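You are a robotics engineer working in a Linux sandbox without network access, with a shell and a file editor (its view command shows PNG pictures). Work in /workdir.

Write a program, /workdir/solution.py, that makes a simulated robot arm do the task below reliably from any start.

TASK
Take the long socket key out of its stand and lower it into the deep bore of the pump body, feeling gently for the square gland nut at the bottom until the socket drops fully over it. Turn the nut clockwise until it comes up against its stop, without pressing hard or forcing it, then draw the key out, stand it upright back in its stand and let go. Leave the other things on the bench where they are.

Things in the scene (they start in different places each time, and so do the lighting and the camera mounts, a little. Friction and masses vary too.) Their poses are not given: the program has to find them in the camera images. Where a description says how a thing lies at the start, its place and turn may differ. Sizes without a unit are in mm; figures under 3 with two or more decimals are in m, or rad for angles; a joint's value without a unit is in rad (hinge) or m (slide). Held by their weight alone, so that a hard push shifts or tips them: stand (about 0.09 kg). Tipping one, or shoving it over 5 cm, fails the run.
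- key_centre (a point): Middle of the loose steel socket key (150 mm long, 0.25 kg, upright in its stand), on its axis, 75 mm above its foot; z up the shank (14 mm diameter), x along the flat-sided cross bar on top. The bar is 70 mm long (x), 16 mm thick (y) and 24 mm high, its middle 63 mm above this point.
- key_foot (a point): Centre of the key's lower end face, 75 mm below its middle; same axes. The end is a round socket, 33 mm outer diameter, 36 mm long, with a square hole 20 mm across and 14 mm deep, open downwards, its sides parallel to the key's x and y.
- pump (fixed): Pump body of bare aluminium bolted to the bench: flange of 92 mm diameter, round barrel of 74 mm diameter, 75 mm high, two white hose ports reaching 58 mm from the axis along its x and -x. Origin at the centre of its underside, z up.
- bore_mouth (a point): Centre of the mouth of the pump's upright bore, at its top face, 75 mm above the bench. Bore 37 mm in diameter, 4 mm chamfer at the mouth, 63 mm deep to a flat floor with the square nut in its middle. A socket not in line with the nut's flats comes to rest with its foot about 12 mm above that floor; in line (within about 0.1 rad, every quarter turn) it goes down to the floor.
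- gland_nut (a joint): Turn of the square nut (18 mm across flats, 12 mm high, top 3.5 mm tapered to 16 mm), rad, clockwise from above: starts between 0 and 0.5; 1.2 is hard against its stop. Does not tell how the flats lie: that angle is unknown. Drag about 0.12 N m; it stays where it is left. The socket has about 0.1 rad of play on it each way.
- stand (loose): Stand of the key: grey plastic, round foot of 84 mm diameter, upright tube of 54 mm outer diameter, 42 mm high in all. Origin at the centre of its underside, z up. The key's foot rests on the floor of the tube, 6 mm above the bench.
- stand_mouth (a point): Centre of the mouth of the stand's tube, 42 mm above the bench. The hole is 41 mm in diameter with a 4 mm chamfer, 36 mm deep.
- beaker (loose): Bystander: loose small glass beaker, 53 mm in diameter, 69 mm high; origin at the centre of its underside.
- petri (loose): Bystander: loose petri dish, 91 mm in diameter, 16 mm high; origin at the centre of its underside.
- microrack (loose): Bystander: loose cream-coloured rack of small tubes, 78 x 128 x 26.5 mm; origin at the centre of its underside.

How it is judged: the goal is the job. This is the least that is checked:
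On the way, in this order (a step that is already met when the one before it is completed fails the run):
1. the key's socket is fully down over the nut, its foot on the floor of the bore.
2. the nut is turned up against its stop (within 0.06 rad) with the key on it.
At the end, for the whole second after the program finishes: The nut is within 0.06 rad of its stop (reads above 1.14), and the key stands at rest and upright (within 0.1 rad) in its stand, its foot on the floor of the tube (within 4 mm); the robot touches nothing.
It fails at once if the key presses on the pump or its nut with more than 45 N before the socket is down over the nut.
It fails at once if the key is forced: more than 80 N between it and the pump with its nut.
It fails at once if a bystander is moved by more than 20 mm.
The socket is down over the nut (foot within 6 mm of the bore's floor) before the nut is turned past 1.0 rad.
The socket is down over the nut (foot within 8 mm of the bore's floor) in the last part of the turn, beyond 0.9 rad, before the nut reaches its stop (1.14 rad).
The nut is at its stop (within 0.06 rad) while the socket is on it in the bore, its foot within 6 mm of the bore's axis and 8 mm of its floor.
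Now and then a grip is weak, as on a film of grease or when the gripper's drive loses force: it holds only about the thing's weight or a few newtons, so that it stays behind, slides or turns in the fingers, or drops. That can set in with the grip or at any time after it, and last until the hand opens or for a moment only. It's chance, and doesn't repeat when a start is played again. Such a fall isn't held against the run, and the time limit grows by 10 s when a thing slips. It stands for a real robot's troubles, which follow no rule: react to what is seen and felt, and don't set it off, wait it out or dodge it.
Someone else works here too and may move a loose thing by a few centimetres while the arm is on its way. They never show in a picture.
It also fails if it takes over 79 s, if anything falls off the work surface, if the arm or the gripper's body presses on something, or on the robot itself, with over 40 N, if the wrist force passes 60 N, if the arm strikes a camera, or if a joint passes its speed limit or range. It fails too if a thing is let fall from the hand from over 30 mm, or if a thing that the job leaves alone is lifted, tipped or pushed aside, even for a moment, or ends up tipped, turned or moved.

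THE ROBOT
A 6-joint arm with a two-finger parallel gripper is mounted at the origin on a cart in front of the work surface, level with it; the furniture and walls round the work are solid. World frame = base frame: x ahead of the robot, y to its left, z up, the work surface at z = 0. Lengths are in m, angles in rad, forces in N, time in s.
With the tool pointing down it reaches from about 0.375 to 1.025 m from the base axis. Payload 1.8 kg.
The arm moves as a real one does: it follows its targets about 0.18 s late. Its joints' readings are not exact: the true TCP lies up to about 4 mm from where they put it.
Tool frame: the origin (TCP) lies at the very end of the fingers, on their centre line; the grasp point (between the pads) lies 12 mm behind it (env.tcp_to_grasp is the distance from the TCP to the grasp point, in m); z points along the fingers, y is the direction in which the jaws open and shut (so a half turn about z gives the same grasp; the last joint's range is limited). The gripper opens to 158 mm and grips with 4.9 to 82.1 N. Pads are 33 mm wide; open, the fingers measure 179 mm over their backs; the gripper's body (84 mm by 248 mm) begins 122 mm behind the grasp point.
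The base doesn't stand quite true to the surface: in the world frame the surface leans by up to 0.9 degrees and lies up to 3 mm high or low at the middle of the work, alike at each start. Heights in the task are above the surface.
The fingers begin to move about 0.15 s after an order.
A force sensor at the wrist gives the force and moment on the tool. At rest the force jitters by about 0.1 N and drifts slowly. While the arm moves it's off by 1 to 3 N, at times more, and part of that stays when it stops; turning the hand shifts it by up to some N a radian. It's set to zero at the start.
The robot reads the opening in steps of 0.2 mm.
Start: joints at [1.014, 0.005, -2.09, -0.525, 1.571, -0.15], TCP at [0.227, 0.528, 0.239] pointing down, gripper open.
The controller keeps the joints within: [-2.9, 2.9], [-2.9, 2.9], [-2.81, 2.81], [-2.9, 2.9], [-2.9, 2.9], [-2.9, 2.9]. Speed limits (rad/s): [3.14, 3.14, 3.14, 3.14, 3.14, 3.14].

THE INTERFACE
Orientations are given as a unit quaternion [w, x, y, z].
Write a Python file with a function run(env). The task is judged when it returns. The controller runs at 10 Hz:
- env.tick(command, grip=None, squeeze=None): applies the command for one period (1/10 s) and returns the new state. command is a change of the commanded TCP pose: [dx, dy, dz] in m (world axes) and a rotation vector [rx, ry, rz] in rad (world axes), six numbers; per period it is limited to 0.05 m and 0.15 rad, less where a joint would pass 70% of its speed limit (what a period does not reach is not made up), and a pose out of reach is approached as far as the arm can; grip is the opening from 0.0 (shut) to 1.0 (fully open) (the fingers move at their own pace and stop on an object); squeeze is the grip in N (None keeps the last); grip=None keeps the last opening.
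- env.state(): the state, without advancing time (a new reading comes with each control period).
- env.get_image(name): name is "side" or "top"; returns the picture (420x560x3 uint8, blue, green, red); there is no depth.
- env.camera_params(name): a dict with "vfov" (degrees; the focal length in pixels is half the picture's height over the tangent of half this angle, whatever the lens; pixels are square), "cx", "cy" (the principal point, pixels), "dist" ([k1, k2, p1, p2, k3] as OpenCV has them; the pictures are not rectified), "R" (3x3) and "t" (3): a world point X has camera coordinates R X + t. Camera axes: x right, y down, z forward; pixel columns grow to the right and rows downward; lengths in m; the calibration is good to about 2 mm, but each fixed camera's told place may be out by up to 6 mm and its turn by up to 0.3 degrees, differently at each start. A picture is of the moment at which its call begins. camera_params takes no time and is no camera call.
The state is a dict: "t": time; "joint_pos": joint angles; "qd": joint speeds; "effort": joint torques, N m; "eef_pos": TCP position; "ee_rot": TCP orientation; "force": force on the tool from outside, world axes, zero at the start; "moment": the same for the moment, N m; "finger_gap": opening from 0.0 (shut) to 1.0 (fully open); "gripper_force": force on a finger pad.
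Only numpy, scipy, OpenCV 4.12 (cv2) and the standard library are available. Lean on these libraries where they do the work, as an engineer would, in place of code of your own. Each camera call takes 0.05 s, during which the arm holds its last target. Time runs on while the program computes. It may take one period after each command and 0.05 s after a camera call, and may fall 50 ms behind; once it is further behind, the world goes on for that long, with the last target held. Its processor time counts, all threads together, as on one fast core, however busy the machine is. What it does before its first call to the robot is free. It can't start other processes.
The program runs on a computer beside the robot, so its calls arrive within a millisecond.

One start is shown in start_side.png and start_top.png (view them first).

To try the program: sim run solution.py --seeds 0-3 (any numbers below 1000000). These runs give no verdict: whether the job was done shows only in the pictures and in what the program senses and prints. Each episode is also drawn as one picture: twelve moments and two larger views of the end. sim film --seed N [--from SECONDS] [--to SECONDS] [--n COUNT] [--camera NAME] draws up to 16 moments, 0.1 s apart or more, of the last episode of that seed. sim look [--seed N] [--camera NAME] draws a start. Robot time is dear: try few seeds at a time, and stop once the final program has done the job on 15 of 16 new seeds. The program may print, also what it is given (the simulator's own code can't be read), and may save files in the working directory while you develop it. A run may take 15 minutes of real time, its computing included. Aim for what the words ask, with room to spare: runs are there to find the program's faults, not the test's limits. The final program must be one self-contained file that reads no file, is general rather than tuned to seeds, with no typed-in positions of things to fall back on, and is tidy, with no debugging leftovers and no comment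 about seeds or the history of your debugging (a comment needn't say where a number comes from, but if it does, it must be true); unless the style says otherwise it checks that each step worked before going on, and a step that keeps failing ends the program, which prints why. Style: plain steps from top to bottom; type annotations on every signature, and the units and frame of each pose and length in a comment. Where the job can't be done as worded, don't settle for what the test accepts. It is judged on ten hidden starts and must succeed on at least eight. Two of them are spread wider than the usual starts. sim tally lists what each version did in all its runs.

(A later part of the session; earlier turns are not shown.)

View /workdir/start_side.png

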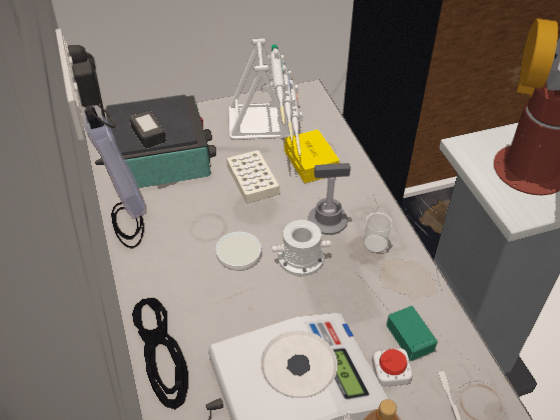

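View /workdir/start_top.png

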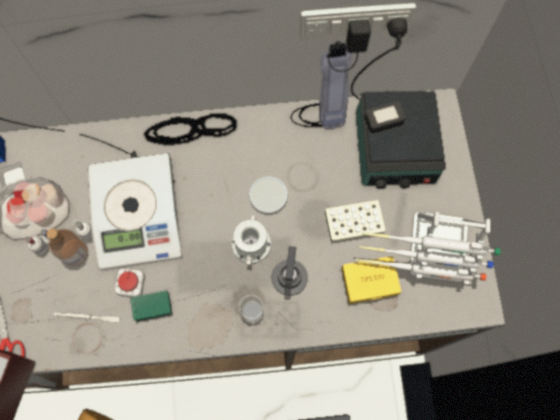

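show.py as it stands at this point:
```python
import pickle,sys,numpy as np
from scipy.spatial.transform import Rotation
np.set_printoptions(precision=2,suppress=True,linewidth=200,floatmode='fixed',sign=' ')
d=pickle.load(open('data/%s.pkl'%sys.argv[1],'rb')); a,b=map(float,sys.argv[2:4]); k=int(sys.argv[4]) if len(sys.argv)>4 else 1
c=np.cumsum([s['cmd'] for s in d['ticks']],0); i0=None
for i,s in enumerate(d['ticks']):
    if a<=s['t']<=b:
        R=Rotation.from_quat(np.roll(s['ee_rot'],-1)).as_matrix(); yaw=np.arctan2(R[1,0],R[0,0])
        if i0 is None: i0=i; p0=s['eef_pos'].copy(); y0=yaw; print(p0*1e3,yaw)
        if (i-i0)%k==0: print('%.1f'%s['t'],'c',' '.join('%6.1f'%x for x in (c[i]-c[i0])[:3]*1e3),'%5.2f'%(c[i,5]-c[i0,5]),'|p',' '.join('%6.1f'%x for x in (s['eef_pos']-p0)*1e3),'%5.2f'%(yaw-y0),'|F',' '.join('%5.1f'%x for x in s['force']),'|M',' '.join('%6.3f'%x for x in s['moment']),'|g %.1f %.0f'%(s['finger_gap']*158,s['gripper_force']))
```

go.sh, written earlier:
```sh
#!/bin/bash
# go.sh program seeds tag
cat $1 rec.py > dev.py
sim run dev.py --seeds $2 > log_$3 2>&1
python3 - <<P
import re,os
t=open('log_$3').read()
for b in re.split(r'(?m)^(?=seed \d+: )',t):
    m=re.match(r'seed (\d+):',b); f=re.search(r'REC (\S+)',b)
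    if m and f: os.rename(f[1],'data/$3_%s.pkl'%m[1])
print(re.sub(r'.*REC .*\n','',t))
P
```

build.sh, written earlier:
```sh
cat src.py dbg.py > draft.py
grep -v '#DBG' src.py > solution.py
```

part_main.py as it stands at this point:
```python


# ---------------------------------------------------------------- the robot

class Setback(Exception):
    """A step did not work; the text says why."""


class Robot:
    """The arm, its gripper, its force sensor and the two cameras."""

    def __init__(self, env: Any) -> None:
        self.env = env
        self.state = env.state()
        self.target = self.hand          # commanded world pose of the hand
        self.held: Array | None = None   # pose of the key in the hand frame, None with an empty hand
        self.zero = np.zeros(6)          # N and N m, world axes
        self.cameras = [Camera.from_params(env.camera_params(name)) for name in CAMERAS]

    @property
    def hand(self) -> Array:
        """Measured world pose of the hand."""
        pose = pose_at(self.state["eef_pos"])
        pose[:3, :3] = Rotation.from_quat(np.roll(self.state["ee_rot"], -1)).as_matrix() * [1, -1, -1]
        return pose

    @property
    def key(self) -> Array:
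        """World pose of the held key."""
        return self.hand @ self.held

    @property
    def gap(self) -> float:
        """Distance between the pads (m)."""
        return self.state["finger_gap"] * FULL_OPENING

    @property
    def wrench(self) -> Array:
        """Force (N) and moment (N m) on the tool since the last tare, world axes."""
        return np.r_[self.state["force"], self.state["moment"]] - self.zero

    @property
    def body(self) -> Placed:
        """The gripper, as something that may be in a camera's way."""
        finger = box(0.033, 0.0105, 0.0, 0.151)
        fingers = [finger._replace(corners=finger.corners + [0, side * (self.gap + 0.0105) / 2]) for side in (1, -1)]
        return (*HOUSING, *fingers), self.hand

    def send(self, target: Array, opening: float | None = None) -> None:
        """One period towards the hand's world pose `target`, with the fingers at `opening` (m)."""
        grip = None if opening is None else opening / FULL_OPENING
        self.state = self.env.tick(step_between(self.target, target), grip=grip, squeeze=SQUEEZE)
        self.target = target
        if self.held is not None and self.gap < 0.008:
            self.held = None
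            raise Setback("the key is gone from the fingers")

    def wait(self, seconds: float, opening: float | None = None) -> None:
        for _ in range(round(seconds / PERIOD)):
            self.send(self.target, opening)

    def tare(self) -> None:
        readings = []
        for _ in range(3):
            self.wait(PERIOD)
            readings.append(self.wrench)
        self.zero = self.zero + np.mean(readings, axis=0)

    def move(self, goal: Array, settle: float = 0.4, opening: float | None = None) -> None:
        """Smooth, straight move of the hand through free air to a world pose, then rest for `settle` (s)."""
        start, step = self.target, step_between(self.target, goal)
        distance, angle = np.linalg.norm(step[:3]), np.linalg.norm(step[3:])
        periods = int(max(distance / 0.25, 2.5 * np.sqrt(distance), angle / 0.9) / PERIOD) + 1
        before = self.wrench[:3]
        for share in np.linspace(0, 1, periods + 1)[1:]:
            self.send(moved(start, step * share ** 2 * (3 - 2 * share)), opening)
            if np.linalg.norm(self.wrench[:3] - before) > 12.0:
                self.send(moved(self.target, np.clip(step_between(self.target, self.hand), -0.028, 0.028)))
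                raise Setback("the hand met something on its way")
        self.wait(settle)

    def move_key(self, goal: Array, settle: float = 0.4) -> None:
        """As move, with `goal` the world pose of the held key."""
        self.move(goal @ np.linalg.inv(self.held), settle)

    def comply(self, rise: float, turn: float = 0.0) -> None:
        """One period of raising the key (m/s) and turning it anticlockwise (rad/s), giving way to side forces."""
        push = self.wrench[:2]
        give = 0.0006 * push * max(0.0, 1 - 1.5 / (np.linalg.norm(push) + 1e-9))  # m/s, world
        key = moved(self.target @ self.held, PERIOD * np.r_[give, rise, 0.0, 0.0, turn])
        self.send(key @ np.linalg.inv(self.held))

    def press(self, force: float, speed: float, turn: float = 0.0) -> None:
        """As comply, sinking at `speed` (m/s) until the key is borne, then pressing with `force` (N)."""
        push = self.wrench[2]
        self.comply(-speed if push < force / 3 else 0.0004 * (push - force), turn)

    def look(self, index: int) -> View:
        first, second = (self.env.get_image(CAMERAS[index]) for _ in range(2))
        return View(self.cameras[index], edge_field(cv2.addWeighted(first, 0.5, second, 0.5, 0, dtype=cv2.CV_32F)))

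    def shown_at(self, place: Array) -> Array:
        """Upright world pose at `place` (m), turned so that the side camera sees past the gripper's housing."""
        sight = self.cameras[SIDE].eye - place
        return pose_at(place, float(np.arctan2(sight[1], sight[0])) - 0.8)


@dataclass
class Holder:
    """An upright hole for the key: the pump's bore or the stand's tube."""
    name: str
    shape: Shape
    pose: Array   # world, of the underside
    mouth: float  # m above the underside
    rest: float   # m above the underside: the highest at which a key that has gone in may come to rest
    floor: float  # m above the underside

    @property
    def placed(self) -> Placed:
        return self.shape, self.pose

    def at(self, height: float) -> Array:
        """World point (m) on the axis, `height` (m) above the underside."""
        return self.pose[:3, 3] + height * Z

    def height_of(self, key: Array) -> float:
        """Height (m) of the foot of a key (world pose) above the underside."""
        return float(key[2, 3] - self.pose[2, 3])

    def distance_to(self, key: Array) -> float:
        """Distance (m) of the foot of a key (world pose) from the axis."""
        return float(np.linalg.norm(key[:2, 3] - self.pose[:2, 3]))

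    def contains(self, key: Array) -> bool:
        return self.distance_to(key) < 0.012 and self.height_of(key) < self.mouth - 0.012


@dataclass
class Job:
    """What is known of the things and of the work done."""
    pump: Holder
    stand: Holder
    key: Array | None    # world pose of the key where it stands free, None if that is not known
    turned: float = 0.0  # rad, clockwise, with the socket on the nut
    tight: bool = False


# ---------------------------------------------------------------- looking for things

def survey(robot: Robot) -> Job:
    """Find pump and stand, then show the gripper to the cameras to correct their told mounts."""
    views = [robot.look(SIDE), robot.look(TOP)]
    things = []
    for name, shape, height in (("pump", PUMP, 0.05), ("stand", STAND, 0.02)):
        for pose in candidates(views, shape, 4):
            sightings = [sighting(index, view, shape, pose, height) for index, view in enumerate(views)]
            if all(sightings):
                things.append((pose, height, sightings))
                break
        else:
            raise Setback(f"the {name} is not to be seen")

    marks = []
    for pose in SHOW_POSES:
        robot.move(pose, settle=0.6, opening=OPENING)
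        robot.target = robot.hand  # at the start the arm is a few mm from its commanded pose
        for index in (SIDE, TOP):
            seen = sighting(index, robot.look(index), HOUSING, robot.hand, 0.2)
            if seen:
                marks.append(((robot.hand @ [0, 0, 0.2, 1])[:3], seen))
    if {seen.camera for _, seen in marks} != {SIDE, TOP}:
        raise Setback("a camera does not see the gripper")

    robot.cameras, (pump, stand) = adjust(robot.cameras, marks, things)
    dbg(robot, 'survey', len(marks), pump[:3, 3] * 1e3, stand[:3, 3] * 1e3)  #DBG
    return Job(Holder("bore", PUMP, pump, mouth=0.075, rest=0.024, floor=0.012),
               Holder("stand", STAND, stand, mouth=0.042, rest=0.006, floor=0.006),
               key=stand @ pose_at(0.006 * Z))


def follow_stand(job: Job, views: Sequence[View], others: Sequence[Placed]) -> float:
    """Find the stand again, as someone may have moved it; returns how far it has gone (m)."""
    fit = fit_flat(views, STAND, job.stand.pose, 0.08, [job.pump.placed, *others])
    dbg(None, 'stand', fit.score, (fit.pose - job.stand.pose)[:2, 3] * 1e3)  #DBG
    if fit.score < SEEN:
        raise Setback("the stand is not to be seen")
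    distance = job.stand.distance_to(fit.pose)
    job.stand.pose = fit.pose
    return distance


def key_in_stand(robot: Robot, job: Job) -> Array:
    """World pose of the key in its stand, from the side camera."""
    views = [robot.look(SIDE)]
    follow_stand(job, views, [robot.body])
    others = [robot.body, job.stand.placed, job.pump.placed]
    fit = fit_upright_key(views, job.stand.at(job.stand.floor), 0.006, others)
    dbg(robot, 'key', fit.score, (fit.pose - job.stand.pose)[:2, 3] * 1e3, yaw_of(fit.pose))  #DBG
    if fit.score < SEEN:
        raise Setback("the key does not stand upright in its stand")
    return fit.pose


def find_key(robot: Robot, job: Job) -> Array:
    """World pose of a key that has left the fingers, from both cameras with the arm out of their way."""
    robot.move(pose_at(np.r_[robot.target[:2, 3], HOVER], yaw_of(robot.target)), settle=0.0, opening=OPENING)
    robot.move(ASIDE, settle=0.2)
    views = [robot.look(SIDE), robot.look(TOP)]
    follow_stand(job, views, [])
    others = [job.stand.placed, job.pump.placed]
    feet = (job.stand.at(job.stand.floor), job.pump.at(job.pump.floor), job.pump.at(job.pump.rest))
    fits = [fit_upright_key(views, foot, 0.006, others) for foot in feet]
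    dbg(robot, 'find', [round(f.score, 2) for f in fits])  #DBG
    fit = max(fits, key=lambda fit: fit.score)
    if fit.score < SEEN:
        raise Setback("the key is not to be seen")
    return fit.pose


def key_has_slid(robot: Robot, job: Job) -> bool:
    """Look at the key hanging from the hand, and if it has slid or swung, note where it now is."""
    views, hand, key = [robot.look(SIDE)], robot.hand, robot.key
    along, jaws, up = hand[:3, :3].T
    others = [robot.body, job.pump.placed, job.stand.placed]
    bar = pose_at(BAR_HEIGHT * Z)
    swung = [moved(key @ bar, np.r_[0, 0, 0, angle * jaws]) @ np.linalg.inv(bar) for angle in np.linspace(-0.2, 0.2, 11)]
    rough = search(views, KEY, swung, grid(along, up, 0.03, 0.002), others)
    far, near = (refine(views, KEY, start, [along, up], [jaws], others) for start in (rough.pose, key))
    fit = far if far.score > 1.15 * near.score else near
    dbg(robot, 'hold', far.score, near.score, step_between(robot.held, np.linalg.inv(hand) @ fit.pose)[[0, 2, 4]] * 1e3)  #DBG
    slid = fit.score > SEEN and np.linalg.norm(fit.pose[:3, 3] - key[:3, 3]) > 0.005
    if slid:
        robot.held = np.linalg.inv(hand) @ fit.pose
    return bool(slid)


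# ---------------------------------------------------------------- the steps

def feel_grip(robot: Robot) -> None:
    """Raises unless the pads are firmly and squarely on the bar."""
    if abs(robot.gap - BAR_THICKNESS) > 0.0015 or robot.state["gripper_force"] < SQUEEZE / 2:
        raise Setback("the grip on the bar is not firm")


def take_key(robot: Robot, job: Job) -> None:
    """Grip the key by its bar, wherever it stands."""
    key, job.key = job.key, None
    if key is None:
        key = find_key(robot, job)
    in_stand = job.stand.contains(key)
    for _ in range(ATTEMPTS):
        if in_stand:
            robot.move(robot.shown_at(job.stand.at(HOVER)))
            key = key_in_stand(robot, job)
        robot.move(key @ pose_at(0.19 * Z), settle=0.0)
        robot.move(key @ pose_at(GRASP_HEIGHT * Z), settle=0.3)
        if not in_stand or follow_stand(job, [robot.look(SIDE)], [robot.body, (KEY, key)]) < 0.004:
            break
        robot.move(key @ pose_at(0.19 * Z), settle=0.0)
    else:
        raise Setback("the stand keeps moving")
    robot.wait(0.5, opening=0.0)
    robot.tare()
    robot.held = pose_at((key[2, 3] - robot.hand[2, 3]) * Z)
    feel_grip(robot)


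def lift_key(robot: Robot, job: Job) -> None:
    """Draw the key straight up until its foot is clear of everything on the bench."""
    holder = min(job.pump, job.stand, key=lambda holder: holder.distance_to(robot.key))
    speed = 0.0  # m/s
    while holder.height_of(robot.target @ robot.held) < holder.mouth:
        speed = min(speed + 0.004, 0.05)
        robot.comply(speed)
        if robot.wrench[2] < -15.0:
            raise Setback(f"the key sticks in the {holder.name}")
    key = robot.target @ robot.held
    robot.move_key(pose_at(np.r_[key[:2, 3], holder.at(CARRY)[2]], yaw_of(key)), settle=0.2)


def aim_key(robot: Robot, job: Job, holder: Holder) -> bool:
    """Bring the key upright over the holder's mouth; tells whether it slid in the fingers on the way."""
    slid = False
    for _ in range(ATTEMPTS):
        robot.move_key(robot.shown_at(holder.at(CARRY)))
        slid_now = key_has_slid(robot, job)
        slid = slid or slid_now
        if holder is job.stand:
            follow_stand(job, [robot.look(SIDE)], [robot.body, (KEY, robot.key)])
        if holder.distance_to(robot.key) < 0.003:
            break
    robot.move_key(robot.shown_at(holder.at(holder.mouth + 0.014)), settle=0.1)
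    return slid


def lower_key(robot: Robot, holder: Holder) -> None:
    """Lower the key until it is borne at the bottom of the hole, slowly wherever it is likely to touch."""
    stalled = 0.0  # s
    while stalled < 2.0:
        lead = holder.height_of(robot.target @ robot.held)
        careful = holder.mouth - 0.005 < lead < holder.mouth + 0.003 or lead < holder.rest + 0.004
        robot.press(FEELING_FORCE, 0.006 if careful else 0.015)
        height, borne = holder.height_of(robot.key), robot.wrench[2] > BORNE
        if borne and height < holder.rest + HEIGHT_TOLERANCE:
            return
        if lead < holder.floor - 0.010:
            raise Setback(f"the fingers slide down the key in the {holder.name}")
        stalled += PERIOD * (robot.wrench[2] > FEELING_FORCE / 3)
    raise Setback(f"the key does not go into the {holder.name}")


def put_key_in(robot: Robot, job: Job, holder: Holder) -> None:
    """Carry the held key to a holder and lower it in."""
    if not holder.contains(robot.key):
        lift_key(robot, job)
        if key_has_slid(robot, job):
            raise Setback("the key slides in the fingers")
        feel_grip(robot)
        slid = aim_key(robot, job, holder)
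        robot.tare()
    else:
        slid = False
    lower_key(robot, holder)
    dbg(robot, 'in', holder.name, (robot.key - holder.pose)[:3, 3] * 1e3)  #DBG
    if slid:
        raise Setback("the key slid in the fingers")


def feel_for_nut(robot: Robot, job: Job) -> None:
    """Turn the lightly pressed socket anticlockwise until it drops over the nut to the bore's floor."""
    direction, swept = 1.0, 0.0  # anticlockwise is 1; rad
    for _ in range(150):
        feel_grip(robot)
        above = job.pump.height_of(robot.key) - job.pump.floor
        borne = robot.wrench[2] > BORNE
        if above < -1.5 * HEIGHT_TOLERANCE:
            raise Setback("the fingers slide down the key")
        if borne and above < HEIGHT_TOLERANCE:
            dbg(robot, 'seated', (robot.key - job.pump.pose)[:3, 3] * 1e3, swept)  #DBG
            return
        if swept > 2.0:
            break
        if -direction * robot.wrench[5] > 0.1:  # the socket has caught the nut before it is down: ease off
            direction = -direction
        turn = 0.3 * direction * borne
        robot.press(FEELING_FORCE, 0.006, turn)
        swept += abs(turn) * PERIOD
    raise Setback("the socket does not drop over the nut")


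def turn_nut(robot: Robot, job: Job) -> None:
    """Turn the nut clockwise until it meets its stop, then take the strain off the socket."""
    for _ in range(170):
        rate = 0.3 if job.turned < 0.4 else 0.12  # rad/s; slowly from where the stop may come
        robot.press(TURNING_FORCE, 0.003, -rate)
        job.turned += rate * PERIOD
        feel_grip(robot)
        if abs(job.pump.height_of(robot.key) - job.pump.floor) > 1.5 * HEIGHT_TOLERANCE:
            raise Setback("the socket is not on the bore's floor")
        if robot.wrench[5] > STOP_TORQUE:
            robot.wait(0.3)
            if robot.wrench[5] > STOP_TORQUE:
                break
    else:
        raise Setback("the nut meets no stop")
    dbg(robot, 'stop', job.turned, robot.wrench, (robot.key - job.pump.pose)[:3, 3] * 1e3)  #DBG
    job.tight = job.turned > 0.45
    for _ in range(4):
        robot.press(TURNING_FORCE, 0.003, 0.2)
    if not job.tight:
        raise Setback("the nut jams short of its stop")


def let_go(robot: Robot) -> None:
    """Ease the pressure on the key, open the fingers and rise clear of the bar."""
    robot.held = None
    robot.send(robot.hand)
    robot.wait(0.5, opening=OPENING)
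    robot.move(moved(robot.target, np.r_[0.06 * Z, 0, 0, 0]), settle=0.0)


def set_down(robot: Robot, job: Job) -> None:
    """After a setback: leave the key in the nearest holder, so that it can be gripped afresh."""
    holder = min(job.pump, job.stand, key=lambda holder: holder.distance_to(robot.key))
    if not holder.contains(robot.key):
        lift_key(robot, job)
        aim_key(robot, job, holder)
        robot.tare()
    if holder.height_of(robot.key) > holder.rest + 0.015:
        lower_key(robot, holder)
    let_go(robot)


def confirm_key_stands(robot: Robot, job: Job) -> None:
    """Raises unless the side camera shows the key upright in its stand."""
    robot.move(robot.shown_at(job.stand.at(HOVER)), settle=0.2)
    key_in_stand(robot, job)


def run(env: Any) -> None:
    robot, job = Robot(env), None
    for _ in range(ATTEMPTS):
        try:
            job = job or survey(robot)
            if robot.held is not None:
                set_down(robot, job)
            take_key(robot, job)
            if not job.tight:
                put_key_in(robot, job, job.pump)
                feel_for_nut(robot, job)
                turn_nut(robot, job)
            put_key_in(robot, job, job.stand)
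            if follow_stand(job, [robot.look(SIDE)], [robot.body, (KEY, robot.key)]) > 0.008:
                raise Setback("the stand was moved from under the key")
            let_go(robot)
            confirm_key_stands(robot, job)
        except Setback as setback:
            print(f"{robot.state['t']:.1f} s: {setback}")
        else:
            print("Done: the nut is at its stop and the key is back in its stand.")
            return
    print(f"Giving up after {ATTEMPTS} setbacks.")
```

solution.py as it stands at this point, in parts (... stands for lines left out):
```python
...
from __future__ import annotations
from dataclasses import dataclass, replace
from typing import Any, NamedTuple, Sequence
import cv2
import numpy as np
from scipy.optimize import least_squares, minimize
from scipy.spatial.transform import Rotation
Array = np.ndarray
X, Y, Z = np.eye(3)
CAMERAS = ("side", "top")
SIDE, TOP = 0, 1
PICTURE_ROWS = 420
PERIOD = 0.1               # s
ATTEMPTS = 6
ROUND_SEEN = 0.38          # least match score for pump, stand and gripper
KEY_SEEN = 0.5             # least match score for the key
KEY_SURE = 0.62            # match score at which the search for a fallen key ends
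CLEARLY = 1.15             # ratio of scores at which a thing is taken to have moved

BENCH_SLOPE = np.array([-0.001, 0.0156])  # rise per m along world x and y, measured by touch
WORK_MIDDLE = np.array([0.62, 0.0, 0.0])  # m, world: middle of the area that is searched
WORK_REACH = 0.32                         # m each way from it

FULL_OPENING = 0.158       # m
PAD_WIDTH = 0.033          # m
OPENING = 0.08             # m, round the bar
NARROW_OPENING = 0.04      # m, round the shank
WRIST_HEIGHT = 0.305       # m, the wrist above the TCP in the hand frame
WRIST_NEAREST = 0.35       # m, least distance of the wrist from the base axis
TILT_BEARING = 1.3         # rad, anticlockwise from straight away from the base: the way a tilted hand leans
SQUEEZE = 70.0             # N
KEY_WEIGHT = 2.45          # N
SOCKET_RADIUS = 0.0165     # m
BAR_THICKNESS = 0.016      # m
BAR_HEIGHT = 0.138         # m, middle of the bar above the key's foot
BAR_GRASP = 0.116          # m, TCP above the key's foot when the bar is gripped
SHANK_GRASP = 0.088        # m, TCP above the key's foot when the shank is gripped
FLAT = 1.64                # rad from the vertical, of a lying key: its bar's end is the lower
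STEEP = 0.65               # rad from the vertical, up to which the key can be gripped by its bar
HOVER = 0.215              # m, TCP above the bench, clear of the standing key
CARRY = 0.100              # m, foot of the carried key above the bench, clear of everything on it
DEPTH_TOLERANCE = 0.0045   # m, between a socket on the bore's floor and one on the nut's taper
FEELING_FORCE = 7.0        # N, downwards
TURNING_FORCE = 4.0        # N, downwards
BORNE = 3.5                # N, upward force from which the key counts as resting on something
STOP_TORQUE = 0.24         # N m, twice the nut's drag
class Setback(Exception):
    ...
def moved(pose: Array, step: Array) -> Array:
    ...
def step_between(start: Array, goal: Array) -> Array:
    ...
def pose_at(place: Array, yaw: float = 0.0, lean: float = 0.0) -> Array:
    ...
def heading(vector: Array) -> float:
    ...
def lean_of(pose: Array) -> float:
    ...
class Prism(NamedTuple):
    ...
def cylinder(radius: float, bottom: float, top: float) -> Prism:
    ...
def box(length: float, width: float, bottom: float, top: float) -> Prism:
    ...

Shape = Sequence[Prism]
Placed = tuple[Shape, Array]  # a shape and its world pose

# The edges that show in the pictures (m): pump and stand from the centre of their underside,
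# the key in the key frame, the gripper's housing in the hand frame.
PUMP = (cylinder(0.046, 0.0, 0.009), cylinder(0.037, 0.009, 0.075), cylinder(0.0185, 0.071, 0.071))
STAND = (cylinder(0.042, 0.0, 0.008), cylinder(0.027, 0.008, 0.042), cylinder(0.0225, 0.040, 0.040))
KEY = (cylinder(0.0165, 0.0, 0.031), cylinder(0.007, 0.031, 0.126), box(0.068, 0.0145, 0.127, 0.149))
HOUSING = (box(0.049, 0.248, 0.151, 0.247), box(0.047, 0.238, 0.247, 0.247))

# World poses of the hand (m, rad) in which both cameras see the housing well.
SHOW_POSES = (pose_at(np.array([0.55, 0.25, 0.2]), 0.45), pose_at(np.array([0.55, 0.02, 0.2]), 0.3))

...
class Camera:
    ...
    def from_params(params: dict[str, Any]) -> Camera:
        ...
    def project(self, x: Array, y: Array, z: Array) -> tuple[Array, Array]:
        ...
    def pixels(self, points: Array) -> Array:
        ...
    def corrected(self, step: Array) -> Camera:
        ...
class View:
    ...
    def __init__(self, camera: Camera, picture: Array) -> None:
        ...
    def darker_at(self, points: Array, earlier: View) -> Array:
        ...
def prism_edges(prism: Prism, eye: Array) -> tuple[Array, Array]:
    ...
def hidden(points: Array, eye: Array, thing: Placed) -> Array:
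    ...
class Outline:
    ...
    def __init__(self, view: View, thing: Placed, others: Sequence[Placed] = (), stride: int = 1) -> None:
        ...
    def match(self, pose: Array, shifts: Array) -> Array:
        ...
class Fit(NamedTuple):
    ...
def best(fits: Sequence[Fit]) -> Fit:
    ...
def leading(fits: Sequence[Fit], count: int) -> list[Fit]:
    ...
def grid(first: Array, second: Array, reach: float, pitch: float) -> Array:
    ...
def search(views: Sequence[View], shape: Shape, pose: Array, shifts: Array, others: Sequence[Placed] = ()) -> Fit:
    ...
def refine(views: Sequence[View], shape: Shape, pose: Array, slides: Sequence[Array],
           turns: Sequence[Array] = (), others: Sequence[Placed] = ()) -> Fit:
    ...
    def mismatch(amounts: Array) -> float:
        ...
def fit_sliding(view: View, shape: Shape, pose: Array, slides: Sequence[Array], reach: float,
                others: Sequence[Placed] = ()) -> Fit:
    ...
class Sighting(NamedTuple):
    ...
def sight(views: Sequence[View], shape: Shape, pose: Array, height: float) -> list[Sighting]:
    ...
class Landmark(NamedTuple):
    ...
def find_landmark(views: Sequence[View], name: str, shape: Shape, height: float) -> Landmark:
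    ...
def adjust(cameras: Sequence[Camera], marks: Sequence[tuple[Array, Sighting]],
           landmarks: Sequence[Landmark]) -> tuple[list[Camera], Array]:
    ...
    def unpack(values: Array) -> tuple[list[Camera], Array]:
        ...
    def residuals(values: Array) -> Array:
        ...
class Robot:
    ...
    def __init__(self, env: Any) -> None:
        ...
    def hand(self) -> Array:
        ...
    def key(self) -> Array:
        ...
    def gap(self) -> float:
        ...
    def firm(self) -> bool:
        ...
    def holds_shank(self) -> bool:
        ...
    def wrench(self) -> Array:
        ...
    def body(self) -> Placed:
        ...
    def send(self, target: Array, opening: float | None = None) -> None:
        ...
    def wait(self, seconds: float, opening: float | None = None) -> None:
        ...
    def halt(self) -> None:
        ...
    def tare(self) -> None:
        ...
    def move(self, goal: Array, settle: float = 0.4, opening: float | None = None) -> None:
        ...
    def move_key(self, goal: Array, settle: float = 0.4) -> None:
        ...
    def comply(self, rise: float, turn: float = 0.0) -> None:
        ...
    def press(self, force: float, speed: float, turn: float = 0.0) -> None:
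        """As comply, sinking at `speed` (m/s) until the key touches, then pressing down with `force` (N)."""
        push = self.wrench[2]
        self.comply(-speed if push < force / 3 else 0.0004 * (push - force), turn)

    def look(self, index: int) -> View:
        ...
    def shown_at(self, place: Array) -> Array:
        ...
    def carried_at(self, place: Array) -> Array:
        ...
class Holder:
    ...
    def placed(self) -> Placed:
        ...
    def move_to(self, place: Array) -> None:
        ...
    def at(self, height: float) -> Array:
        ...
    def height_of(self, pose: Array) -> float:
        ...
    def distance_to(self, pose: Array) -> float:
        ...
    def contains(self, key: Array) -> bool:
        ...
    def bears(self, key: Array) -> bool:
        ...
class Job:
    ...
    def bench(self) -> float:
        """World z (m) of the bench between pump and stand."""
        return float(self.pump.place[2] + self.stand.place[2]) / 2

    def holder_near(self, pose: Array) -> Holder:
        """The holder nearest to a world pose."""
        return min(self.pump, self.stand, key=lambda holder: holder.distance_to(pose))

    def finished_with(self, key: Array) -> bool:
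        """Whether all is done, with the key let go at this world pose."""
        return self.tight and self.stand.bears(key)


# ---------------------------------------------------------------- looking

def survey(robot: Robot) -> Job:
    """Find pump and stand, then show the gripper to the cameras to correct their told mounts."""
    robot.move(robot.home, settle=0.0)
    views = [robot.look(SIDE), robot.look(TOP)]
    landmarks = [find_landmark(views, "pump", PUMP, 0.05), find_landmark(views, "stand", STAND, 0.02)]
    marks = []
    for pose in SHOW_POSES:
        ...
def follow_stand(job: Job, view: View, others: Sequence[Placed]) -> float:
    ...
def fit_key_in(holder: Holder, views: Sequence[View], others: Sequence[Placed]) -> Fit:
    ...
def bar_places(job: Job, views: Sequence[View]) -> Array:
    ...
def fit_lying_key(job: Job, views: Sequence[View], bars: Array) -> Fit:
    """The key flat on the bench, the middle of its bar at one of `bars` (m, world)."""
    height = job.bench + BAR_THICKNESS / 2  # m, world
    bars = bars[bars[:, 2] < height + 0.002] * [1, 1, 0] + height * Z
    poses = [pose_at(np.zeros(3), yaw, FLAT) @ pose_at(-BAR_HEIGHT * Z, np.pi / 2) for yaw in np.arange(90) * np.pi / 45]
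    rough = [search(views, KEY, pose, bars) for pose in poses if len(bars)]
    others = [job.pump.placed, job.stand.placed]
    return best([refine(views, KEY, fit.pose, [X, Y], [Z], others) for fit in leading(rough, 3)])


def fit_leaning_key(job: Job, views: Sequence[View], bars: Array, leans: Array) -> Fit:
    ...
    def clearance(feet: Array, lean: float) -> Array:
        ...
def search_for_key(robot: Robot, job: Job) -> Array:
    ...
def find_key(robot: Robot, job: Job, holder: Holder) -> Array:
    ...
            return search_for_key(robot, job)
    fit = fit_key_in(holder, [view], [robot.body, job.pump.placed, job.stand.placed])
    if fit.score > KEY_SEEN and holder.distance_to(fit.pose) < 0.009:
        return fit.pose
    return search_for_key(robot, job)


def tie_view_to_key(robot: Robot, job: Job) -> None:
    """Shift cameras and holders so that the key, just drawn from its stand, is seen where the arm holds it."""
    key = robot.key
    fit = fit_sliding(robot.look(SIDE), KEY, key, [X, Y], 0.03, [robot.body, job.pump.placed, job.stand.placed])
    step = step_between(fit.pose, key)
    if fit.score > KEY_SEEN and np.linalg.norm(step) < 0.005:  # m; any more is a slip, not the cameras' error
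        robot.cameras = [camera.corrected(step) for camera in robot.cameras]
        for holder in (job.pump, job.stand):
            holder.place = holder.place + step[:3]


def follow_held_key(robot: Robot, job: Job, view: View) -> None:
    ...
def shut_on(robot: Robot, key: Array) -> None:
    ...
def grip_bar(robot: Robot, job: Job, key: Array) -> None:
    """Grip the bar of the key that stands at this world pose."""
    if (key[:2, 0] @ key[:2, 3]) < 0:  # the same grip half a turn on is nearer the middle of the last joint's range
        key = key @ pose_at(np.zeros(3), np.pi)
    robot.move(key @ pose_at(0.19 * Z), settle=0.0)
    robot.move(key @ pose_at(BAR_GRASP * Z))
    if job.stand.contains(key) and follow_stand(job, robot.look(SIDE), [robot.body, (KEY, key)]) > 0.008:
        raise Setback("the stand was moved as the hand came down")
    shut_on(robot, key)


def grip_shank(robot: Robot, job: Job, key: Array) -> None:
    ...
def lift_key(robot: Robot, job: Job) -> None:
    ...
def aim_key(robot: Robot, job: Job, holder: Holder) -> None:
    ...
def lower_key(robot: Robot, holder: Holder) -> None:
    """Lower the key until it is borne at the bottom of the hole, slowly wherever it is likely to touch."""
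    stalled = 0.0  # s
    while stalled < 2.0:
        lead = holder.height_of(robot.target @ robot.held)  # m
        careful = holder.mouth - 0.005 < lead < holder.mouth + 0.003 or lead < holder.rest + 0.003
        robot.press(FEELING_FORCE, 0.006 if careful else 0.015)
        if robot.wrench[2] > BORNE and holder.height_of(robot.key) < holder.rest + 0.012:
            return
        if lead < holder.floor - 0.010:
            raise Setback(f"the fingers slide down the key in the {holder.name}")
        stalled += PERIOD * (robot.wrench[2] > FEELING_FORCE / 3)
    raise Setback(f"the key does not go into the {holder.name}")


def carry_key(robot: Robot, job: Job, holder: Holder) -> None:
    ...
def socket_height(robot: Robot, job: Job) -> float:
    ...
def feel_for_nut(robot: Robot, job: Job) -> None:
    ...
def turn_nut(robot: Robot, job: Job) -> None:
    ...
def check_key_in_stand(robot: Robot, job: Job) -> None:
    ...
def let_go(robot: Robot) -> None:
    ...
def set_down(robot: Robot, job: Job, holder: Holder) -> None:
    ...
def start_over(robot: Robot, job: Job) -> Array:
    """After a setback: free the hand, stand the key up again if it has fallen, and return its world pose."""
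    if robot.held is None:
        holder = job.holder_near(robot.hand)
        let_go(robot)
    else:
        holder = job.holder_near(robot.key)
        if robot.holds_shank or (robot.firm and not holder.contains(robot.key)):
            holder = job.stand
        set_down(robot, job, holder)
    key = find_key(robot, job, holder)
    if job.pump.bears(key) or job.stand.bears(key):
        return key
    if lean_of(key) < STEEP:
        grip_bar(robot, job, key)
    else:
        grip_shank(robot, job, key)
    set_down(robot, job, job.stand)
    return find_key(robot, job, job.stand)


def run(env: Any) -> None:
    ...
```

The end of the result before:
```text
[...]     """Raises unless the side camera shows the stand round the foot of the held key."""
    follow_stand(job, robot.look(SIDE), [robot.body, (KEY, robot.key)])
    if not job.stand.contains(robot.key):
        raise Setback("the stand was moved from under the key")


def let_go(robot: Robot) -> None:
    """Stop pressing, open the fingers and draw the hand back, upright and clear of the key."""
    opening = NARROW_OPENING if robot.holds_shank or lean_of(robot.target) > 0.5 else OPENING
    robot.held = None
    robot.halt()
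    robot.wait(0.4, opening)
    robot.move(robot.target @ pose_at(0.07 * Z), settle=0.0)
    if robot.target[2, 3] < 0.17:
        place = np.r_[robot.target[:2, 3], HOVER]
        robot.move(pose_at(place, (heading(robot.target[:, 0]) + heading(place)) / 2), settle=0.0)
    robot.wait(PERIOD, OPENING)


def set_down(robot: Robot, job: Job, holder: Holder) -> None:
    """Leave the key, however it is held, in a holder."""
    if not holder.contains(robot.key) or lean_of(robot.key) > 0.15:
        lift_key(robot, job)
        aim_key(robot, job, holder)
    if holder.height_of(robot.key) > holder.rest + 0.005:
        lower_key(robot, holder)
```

```bash
cd /workdir; python3 - <<'E'
exec(open('ed.py').read())
rep("STAND = (cylinder(0.042, 0.0, 0.008), cylinder(0.027, 0.008, 0.042), cylinder(0.0225, 0.040, 0.040))",
    "STAND = (cylinder(0.042, 0.0, 0.008), cylinder(0.042, 0.0, 0.0),\n         cylinder(0.027, 0.008, 0.042), cylinder(0.0215, 0.039, 0.039))")
rep("OPENING = 0.08 ","OPENING = 0.06 ")
rep("push < force / 3","push < force / 2")
rep('''        if robot.wrench[2] > BORNE and holder.height_of(robot.key) < holder.rest + 0.012:''','''        borne = robot.wrench[2] > BORNE
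        if borne and holder.height_of(robot.key) < holder.rest + 0.012:''')
rep("stalled += PERIOD * (robot.wrench[2] > FEELING_FORCE / 3)","stalled += PERIOD * borne")
rep('''    if (key[:2, 0] @ key[:2, 3]) < 0:  # the same grip half a turn on is nearer the middle of the last joint's range
        key = key @ pose_at(np.zeros(3), np.pi)
''','''    if np.cos(heading(key[:, 0]) - heading(key[:, 3]) - 0.4) < 0:
        key = key @ pose_at(np.zeros(3), np.pi)  # the same grip, with more of the last joint's range to turn in
''')
rep('''def tie_view_to_key''','''def find_key_in_stand(robot: Robot, job: Job) -> Array:
    """World pose of the key; raises unless it stands upright in its stand."""
    key = find_key(robot, job, job.stand)
    if not job.stand.bears(key):
        raise Setback("the key does not stand upright in its stand")
    return key


def tie_view_to_key''')
rep('''    set_down(robot, job, job.stand)
    return find_key(robot, job, job.stand)''','''    set_down(robot, job, job.stand)
    return find_key_in_stand(robot, job)''')
cut('''
    def finished_with''','''

# ---------------------------------------------------------------- looking''','')
s=s[:s.index("def run(")]+'''def tighten_and_put_back(robot: Robot, job: Job, key: Array) -> None:
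    """Do what is left of the job, with the key standing free at this world pose."""
    if job.tight and job.stand.bears(key):
        return
    grip_bar(robot, job, key)
    if not job.tight:
        carry_key(robot, job, job.pump)
        feel_for_nut(robot, job)
        turn_nut(robot, job)
    carry_key(robot, job, job.stand)
    check_key_in_stand(robot, job)
    let_go(robot)
    find_key_in_stand(robot, job)


def run(env: Any) -> None:
    robot, job = Robot(env), None
    for _ in range(ATTEMPTS):
        try:
            if job is None:
                job = survey(robot)
                key = find_key_in_stand(robot, job)
            else:
                key = start_over(robot, job)
            tighten_and_put_back(robot, job, key)
        except Setback as setback:
            print(f"{robot.state['t']:.1f} s: {setback}")
        else:
            print("Done: the nut is at its stop and the key is back in its stand.")
            return
    print(f"Giving up: the {ATTEMPTS} setbacks above were too many.")
'''
rep('''    poses = [pose_at(np.zeros(3), yaw, FLAT) @ pose_at(-BAR_HEIGHT * Z, np.pi / 2) for yaw in np.arange(90) * np.pi / 45]
''','''    from_bar = pose_at(-BAR_HEIGHT * Z, np.pi / 2)  # the key, with its bar across, from the bar's middle
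    poses = [pose_at(np.zeros(3), yaw, FLAT) @ from_bar for yaw in np.arange(90) * np.pi / 45]
''')
save()
E
sh build.sh; awk 'length>120' solution.py; (cat draft.py; echo "EVENTS=('out',)"; cat fake.py) > f.py; ./go.sh f.py 26 f | grep -v '\[\[\|   stand 0\|   stand 1'; (cat draft.py; echo 'DROP_AT=1;DROP_SPREAD=7'; cat inject.py) > drop.py; ./go.sh drop.py 30-33 g | grep -v '\[\[\|   stand 0\|   stand 1'
```

```text
seed 26: ran (49.14 s, 0.14 s of it while the program computed)
  peaks (forces smoothed over 0.04 s; joint_speed as a share of its limit): {'wrist_N': 12.19, 'joint_speed': 0.2}
  printed:
      4.9 survey 4 [466.68 -18.94  -1.23] [592.73 130.98   0.98]
      6.4 key stand 0.92 [-0.27 -1.34  6.  ] 0.2
     11.3 tie 0.87 [-0.44 -0.47]
    FAKE out 11.5917
     13.0 hold 0.97 0.97 True [-1.53 -1.45 12.65]
     19.2 in bore [ 0.05 -0.92 22.61]
    19.2 s: the key has slipped in the fingers
     21.1 key bore 1.1 [ 3.43  2.01 24.  ] 0.34
     23.5 in bore [ 3.79  1.61 23.92]
     28.0 seated [ 2.48  2.11 12.62] 0.65 0
     36.0 stop 1.16 [-8.87 -0.09  6.68 -0.08  3.35  0.39] [ 4.17 -0.94 12.67]
     40.3 hold 0.86 0.86 False [-4.03  0.36 28.31]
     45.5 in stand [ 0.42 -0.4   6.43]
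     47.7 key stand 0.91 [-2.11 -3.42  6.  ] 0.38
    Done: the nut is at its stop and the key is back in its stand.
seed 26 drawn, picture: /workdir/pics/film_52_26.png
1 run

seed 30: ran (76.62 s, 0.67 s of it while the program computed)
  peaks (forces smoothed over 0.04 s; joint_speed as a share of its limit): {'wrist_N': 12.96, 'joint_speed': 0.51}
  printed:
      5.0 survey 4 [428.99  66.64  -0.04] [562.42 214.5    2.14]
      6.8 key stand 0.88 [-0.05 -1.94  6.  ] 0.13
     11.7 tie 0.72 [-0.84  0.81]
    DROP 12.4583
    12.9 s: the key is gone from the fingers
     15.4 key bore 0.18 [-4.1  -5.32 24.  ] -1.56
     17.9 fallen 0.66 [511.   140.99  18.57] 1.64 1.4
    23.9 s: the hand met something on its way
     34.9 in stand [ 0.83 -0.68  5.11]
     39.3 key stand 0.89 [ 3.36 -3.85  6.  ] 0.13
     44.3 tie 0.8 [0.09 0.1 ]
     46.0 hold 0.73 0.76 False [-2.43 -0.59 16.73]
     52.0 in bore [ 1.05 -0.7  24.09]
     55.9 seated [ 0.56 -0.88 12.38] 0.54 0
     63.4 stop 1.1 [-1.39 -0.53 -5.32 -0.27  0.58  0.33] [-1.47 -0.67 14.02]
     67.7 hold 0.79 0.79 False [-0.56 -0.09 11.32]
     73.0 in stand [ 0.71 -0.21  6.05]
     75.2 key stand 0.93 [ 0.81 -0.32  6.  ] 0.34
    Done: the nut is at its stop and the key is back in its stand.
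seed 31: ran (76.24 s, 0.59 s of it while the program computed)
  peaks (forces smoothed over 0.04 s; joint_speed as a share of its limit): {'wrist_N': 18.07, 'joint_speed': 0.55}
  printed:
      4.9 survey 4 [468.16 199.94   1.98] [610.63  56.72  -0.4 ]
      6.2 key stand 1.0 [-0.2  -1.54  6.  ] -0.01
     11.7 tie 0.92 [-0.65  0.26]
    DROP 12.4417
    12.8 s: the key is gone from the fingers
     15.3 key bore 0.22 [ 3.53  1.63 12.  ] -1.06
     17.4 fallen 0.75 [540.96  99.6   18.33] 1.64 0.91
     33.7 in stand [ 0.54 -0.43  5.76]
     38.5 key stand 1.02 [ 2.74 -2.19  6.  ] -0.17
     44.2 tie 0.93 [-0.95 -0.5 ]
     45.9 hold 0.7 0.72 False [-1.45  0.61 22.95]
     51.9 in bore [ 0.4  -0.16 23.75]
     55.4 seated [ 1.42 -0.1  12.12] 0.44 0
     63.0 stop 1.12 [-5.85  0.4   3.85  0.25  2.2   0.36] [-0.54 -1.98 12.07]
     67.3 hold 0.93 0.93 False [-0.94  0.21 16.88]
     72.6 in stand [ 0.72 -0.64  6.08]
     74.8 key stand 1.01 [ 0.32 -0.79  6.  ] 0.45
    Done: the nut is at its stop and the key is back in its stand.
seed 32: stopped at 79.00 s: out of time (79.0 s, 1.08 s of it while the program computed)
  peaks (forces smoothed over 0.04 s; joint_speed as a share of its limit): {'wrist_N': 15.93, 'joint_speed': 0.57}
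  printed:
      5.0 survey 4 [555.47 219.8    1.09] [520.95 100.48  -0.74]
      6.4 key stand 1.02 [-0.8  -1.89  6.  ] 0.2
     11.2 tie 1.03 [-0.2   0.47]
    DROP 11.5583
    12.0 s: the key is gone from the fingers
     14.5 key bore 0.25 [ 3.87  2.98 12.  ] -0.86
     16.8 fallen 0.81 [487.07  51.23  17.01] 1.64 1.82
    23.2 s: the grip on the key is not firm
     26.9 key bore 0.23 [ 3.18  2.95 12.  ] -0.87
     29.2 fallen 0.81 [485.39  50.94  17.  ] 1.64 1.81
     45.5 in stand [ 0.44 -0.83  6.34]
     49.3 key stand 0.97 [ 1.79 -1.01  6.  ] -0.25
     55.0 tie 0.82 [-0.72 -0.33]
     56.7 hold 1.0 1.0 False [-0.84  0.25 17.89]
     62.9 in bore [ 0.39 -0.24 23.57]
     66.8 seated [ 0.74 -0.42 11.95] 0.53 0
     74.8 stop 1.16 [-5.4   0.88  0.67  0.18  2.1   0.39] [-0.97 -1.96 14.01]
seed 33: stopped at 34.61 s: the force at the wrist passed 60 N (34.61 s, 1.78 s of it while the program computed)
  peaks (forces smoothed over 0.04 s; joint_speed as a share of its limit): {'wrist_N': 63.17, 'joint_speed': 0.35}
  printed:
      4.9 survey 4 [621.16 119.76  -0.05] [474.31  55.68  -0.9 ]
      6.3 key stand 1.05 [-0.12 -1.73  6.  ] -0.31
     12.0 tie 0.92 [-1.39 -0.19]
    DROP 12.5417
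    12.9 s: the key is gone from the fingers
     15.4 key bore 0.05 [ 0.16 -3.15 12.  ] 0.36
          4619 174 [0.33, 0.36, 0.32, 0.34, 0.27, 0.2, 0.31, 0.18, 0.31, 0.45, 0.33, 0.14] [(0.65, 0.56, 0.0137), (0.44, 0.25, 0.0053), (0.61, 0.33, -0.0129), (0.41, 0.31, -0.0067)]
     18.1 fallen 0.65 [587.31  78.39  13.73] 0.56 1.23
    24.4 s: the key is gone from the fingers
     26.9 key bore 0.13 [ 3.87  4.48 12.  ] 0.12
     29.6 fallen 0.7 [453.88 138.87  17.08] 1.64 -0.83
seed 30 drawn, picture: /workdir/pics/film_56_30.png
seed 31 drawn, picture: /workdir/pics/film_56_31.png
seed 32 drawn, picture: /workdir/pics/film_56_32.png
seed 33 drawn, picture: /workdir/pics/film_56_33.png
4 run
```

```bash
cd /workdir; sim film --seed 33 --from 19 --to 34.6 --n 16; python3 show.py g_30 22.6 24.3; ls -t pics | head -2; python3 - <<'E'
import pickle,cv2,numpy as np,os
A=[]
for s,t in ((30,17),):
    d=pickle.load(open('data/g_%d.pkl'%s,'rb')); g=lambda n:min([x for x in d['imgs'] if x[0]==n],key=lambda x:abs(x[1]['t']-t))[2]
    A.append(cv2.resize(g('side')[150:360,220:440],None,fx=2.5,fy=2.5,interpolation=cv2.INTER_CUBIC))
    A.append(cv2.resize(g('top')[150:360,120:340],None,fx=2.5,fy=2.5,interpolation=cv2.INTER_CUBIC))
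cv2.imwrite('z.png',np.hstack(A))
E
cp pics/$(ls -t pics | head -1) last.png
```

View /workdir/last.png

View /workdir/z.png

```text
picture: /workdir/pics/part_1_33.png
[ 526.89  227.30   13.88] 1.4027572023387298
22.6 c    0.0    0.0    0.0  0.00 |p    0.0    0.0    0.0  0.00 |F  -2.0  -0.3   6.3 |M -0.144  0.248 -0.231 |g 39.9 3
22.7 c    0.0    0.0    0.0  0.00 |p    0.2    0.1   -0.0 -0.00 |F  -1.9  -0.4   6.3 |M -0.124  0.194 -0.201 |g 39.9 3
22.8 c    0.0    0.0    0.0  0.00 |p    0.2    0.1   -0.0 -0.00 |F  -1.9  -0.4   6.5 |M -0.149  0.219 -0.198 |g 39.9 3
22.9 c    0.0    0.0    0.0  0.00 |p    0.2    0.1   -0.0 -0.00 |F  -2.0  -0.5   6.4 |M -0.147  0.225 -0.212 |g 39.9 3
23.0 c    0.0    0.0    0.0  0.00 |p    0.2    0.1   -0.1 -0.00 |F  -2.0  -0.4   6.5 |M -0.150  0.238 -0.211 |g 39.9 3
23.1 c    0.0    0.0    0.0  0.00 |p    0.9   -0.1    0.1 -0.00 |F   1.0  -0.4   4.2 |M  0.090 -0.404  0.139 |g 33.4 2
23.2 c    0.0    0.0    0.0  0.00 |p    0.3   -0.3    0.0  0.00 |F  -1.6  -0.2   9.1 |M -0.592  0.129 -0.013 |g 12.6 73
23.3 c    0.0    0.0    0.0  0.00 |p    0.2   -0.2   -0.0  0.00 |F  -3.0  -1.0   9.4 |M -0.632  0.756 -0.240 |g 12.6 73
23.4 c    0.0    0.0    0.0  0.00 |p    0.2   -0.2   -0.0  0.00 |F  -2.4  -1.3   8.4 |M -0.535  0.548 -0.137 |g 12.6 73
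23.5 c    0.0    0.0    0.0  0.00 |p    0.2   -0.2   -0.0  0.00 |F  -2.2  -1.2   8.1 |M -0.583  0.452 -0.090 |g 12.6 73
23.6 c    0.0    0.0    4.1  0.00 |p    0.2   -0.2   -0.0  0.00 |F  -2.4  -1.1   8.4 |M -0.566  0.504 -0.119 |g 12.6 73
23.7 c    0.0    0.0   15.1  0.00 |p    0.2   -0.2    0.0  0.00 |F  -1.1  -1.1   6.1 |M -0.303  0.214  0.032 |g 12.6 72
23.8 c    0.0    0.0   31.1  0.00 |p   -4.3   -0.2    1.7  0.00 |F   0.9   0.6  -6.9 |M  1.591 -0.798  0.095 |g 12.6 70
23.9 c   -2.9   -0.4    3.3 -0.00 |p   -4.4   -1.4   13.3  0.00 |F   0.8  -1.7  -0.9 |M  0.764 -0.260  0.038 |g 12.6 70
24.0 c   -2.9   -0.5    3.7 -0.00 |p   -3.9    1.4   13.7  0.00 |F   1.6   3.1  -1.7 |M  1.504 -0.753  0.123 |g 12.6 70
24.1 c   -2.7   -0.3    4.5 -0.00 |p   -4.7   -1.5    6.4  0.00 |F   2.7  -1.7  -4.7 |M  1.039 -0.843  0.256 |g 12.6 70
24.2 c   -2.5   -0.4    5.7 -0.00 |p   -4.2    0.7    4.6  0.00 |F   2.1   1.0  -3.0 |M  1.237 -0.706  0.176 |g 12.6 70
part_1_33.png
film_56_33.png
```

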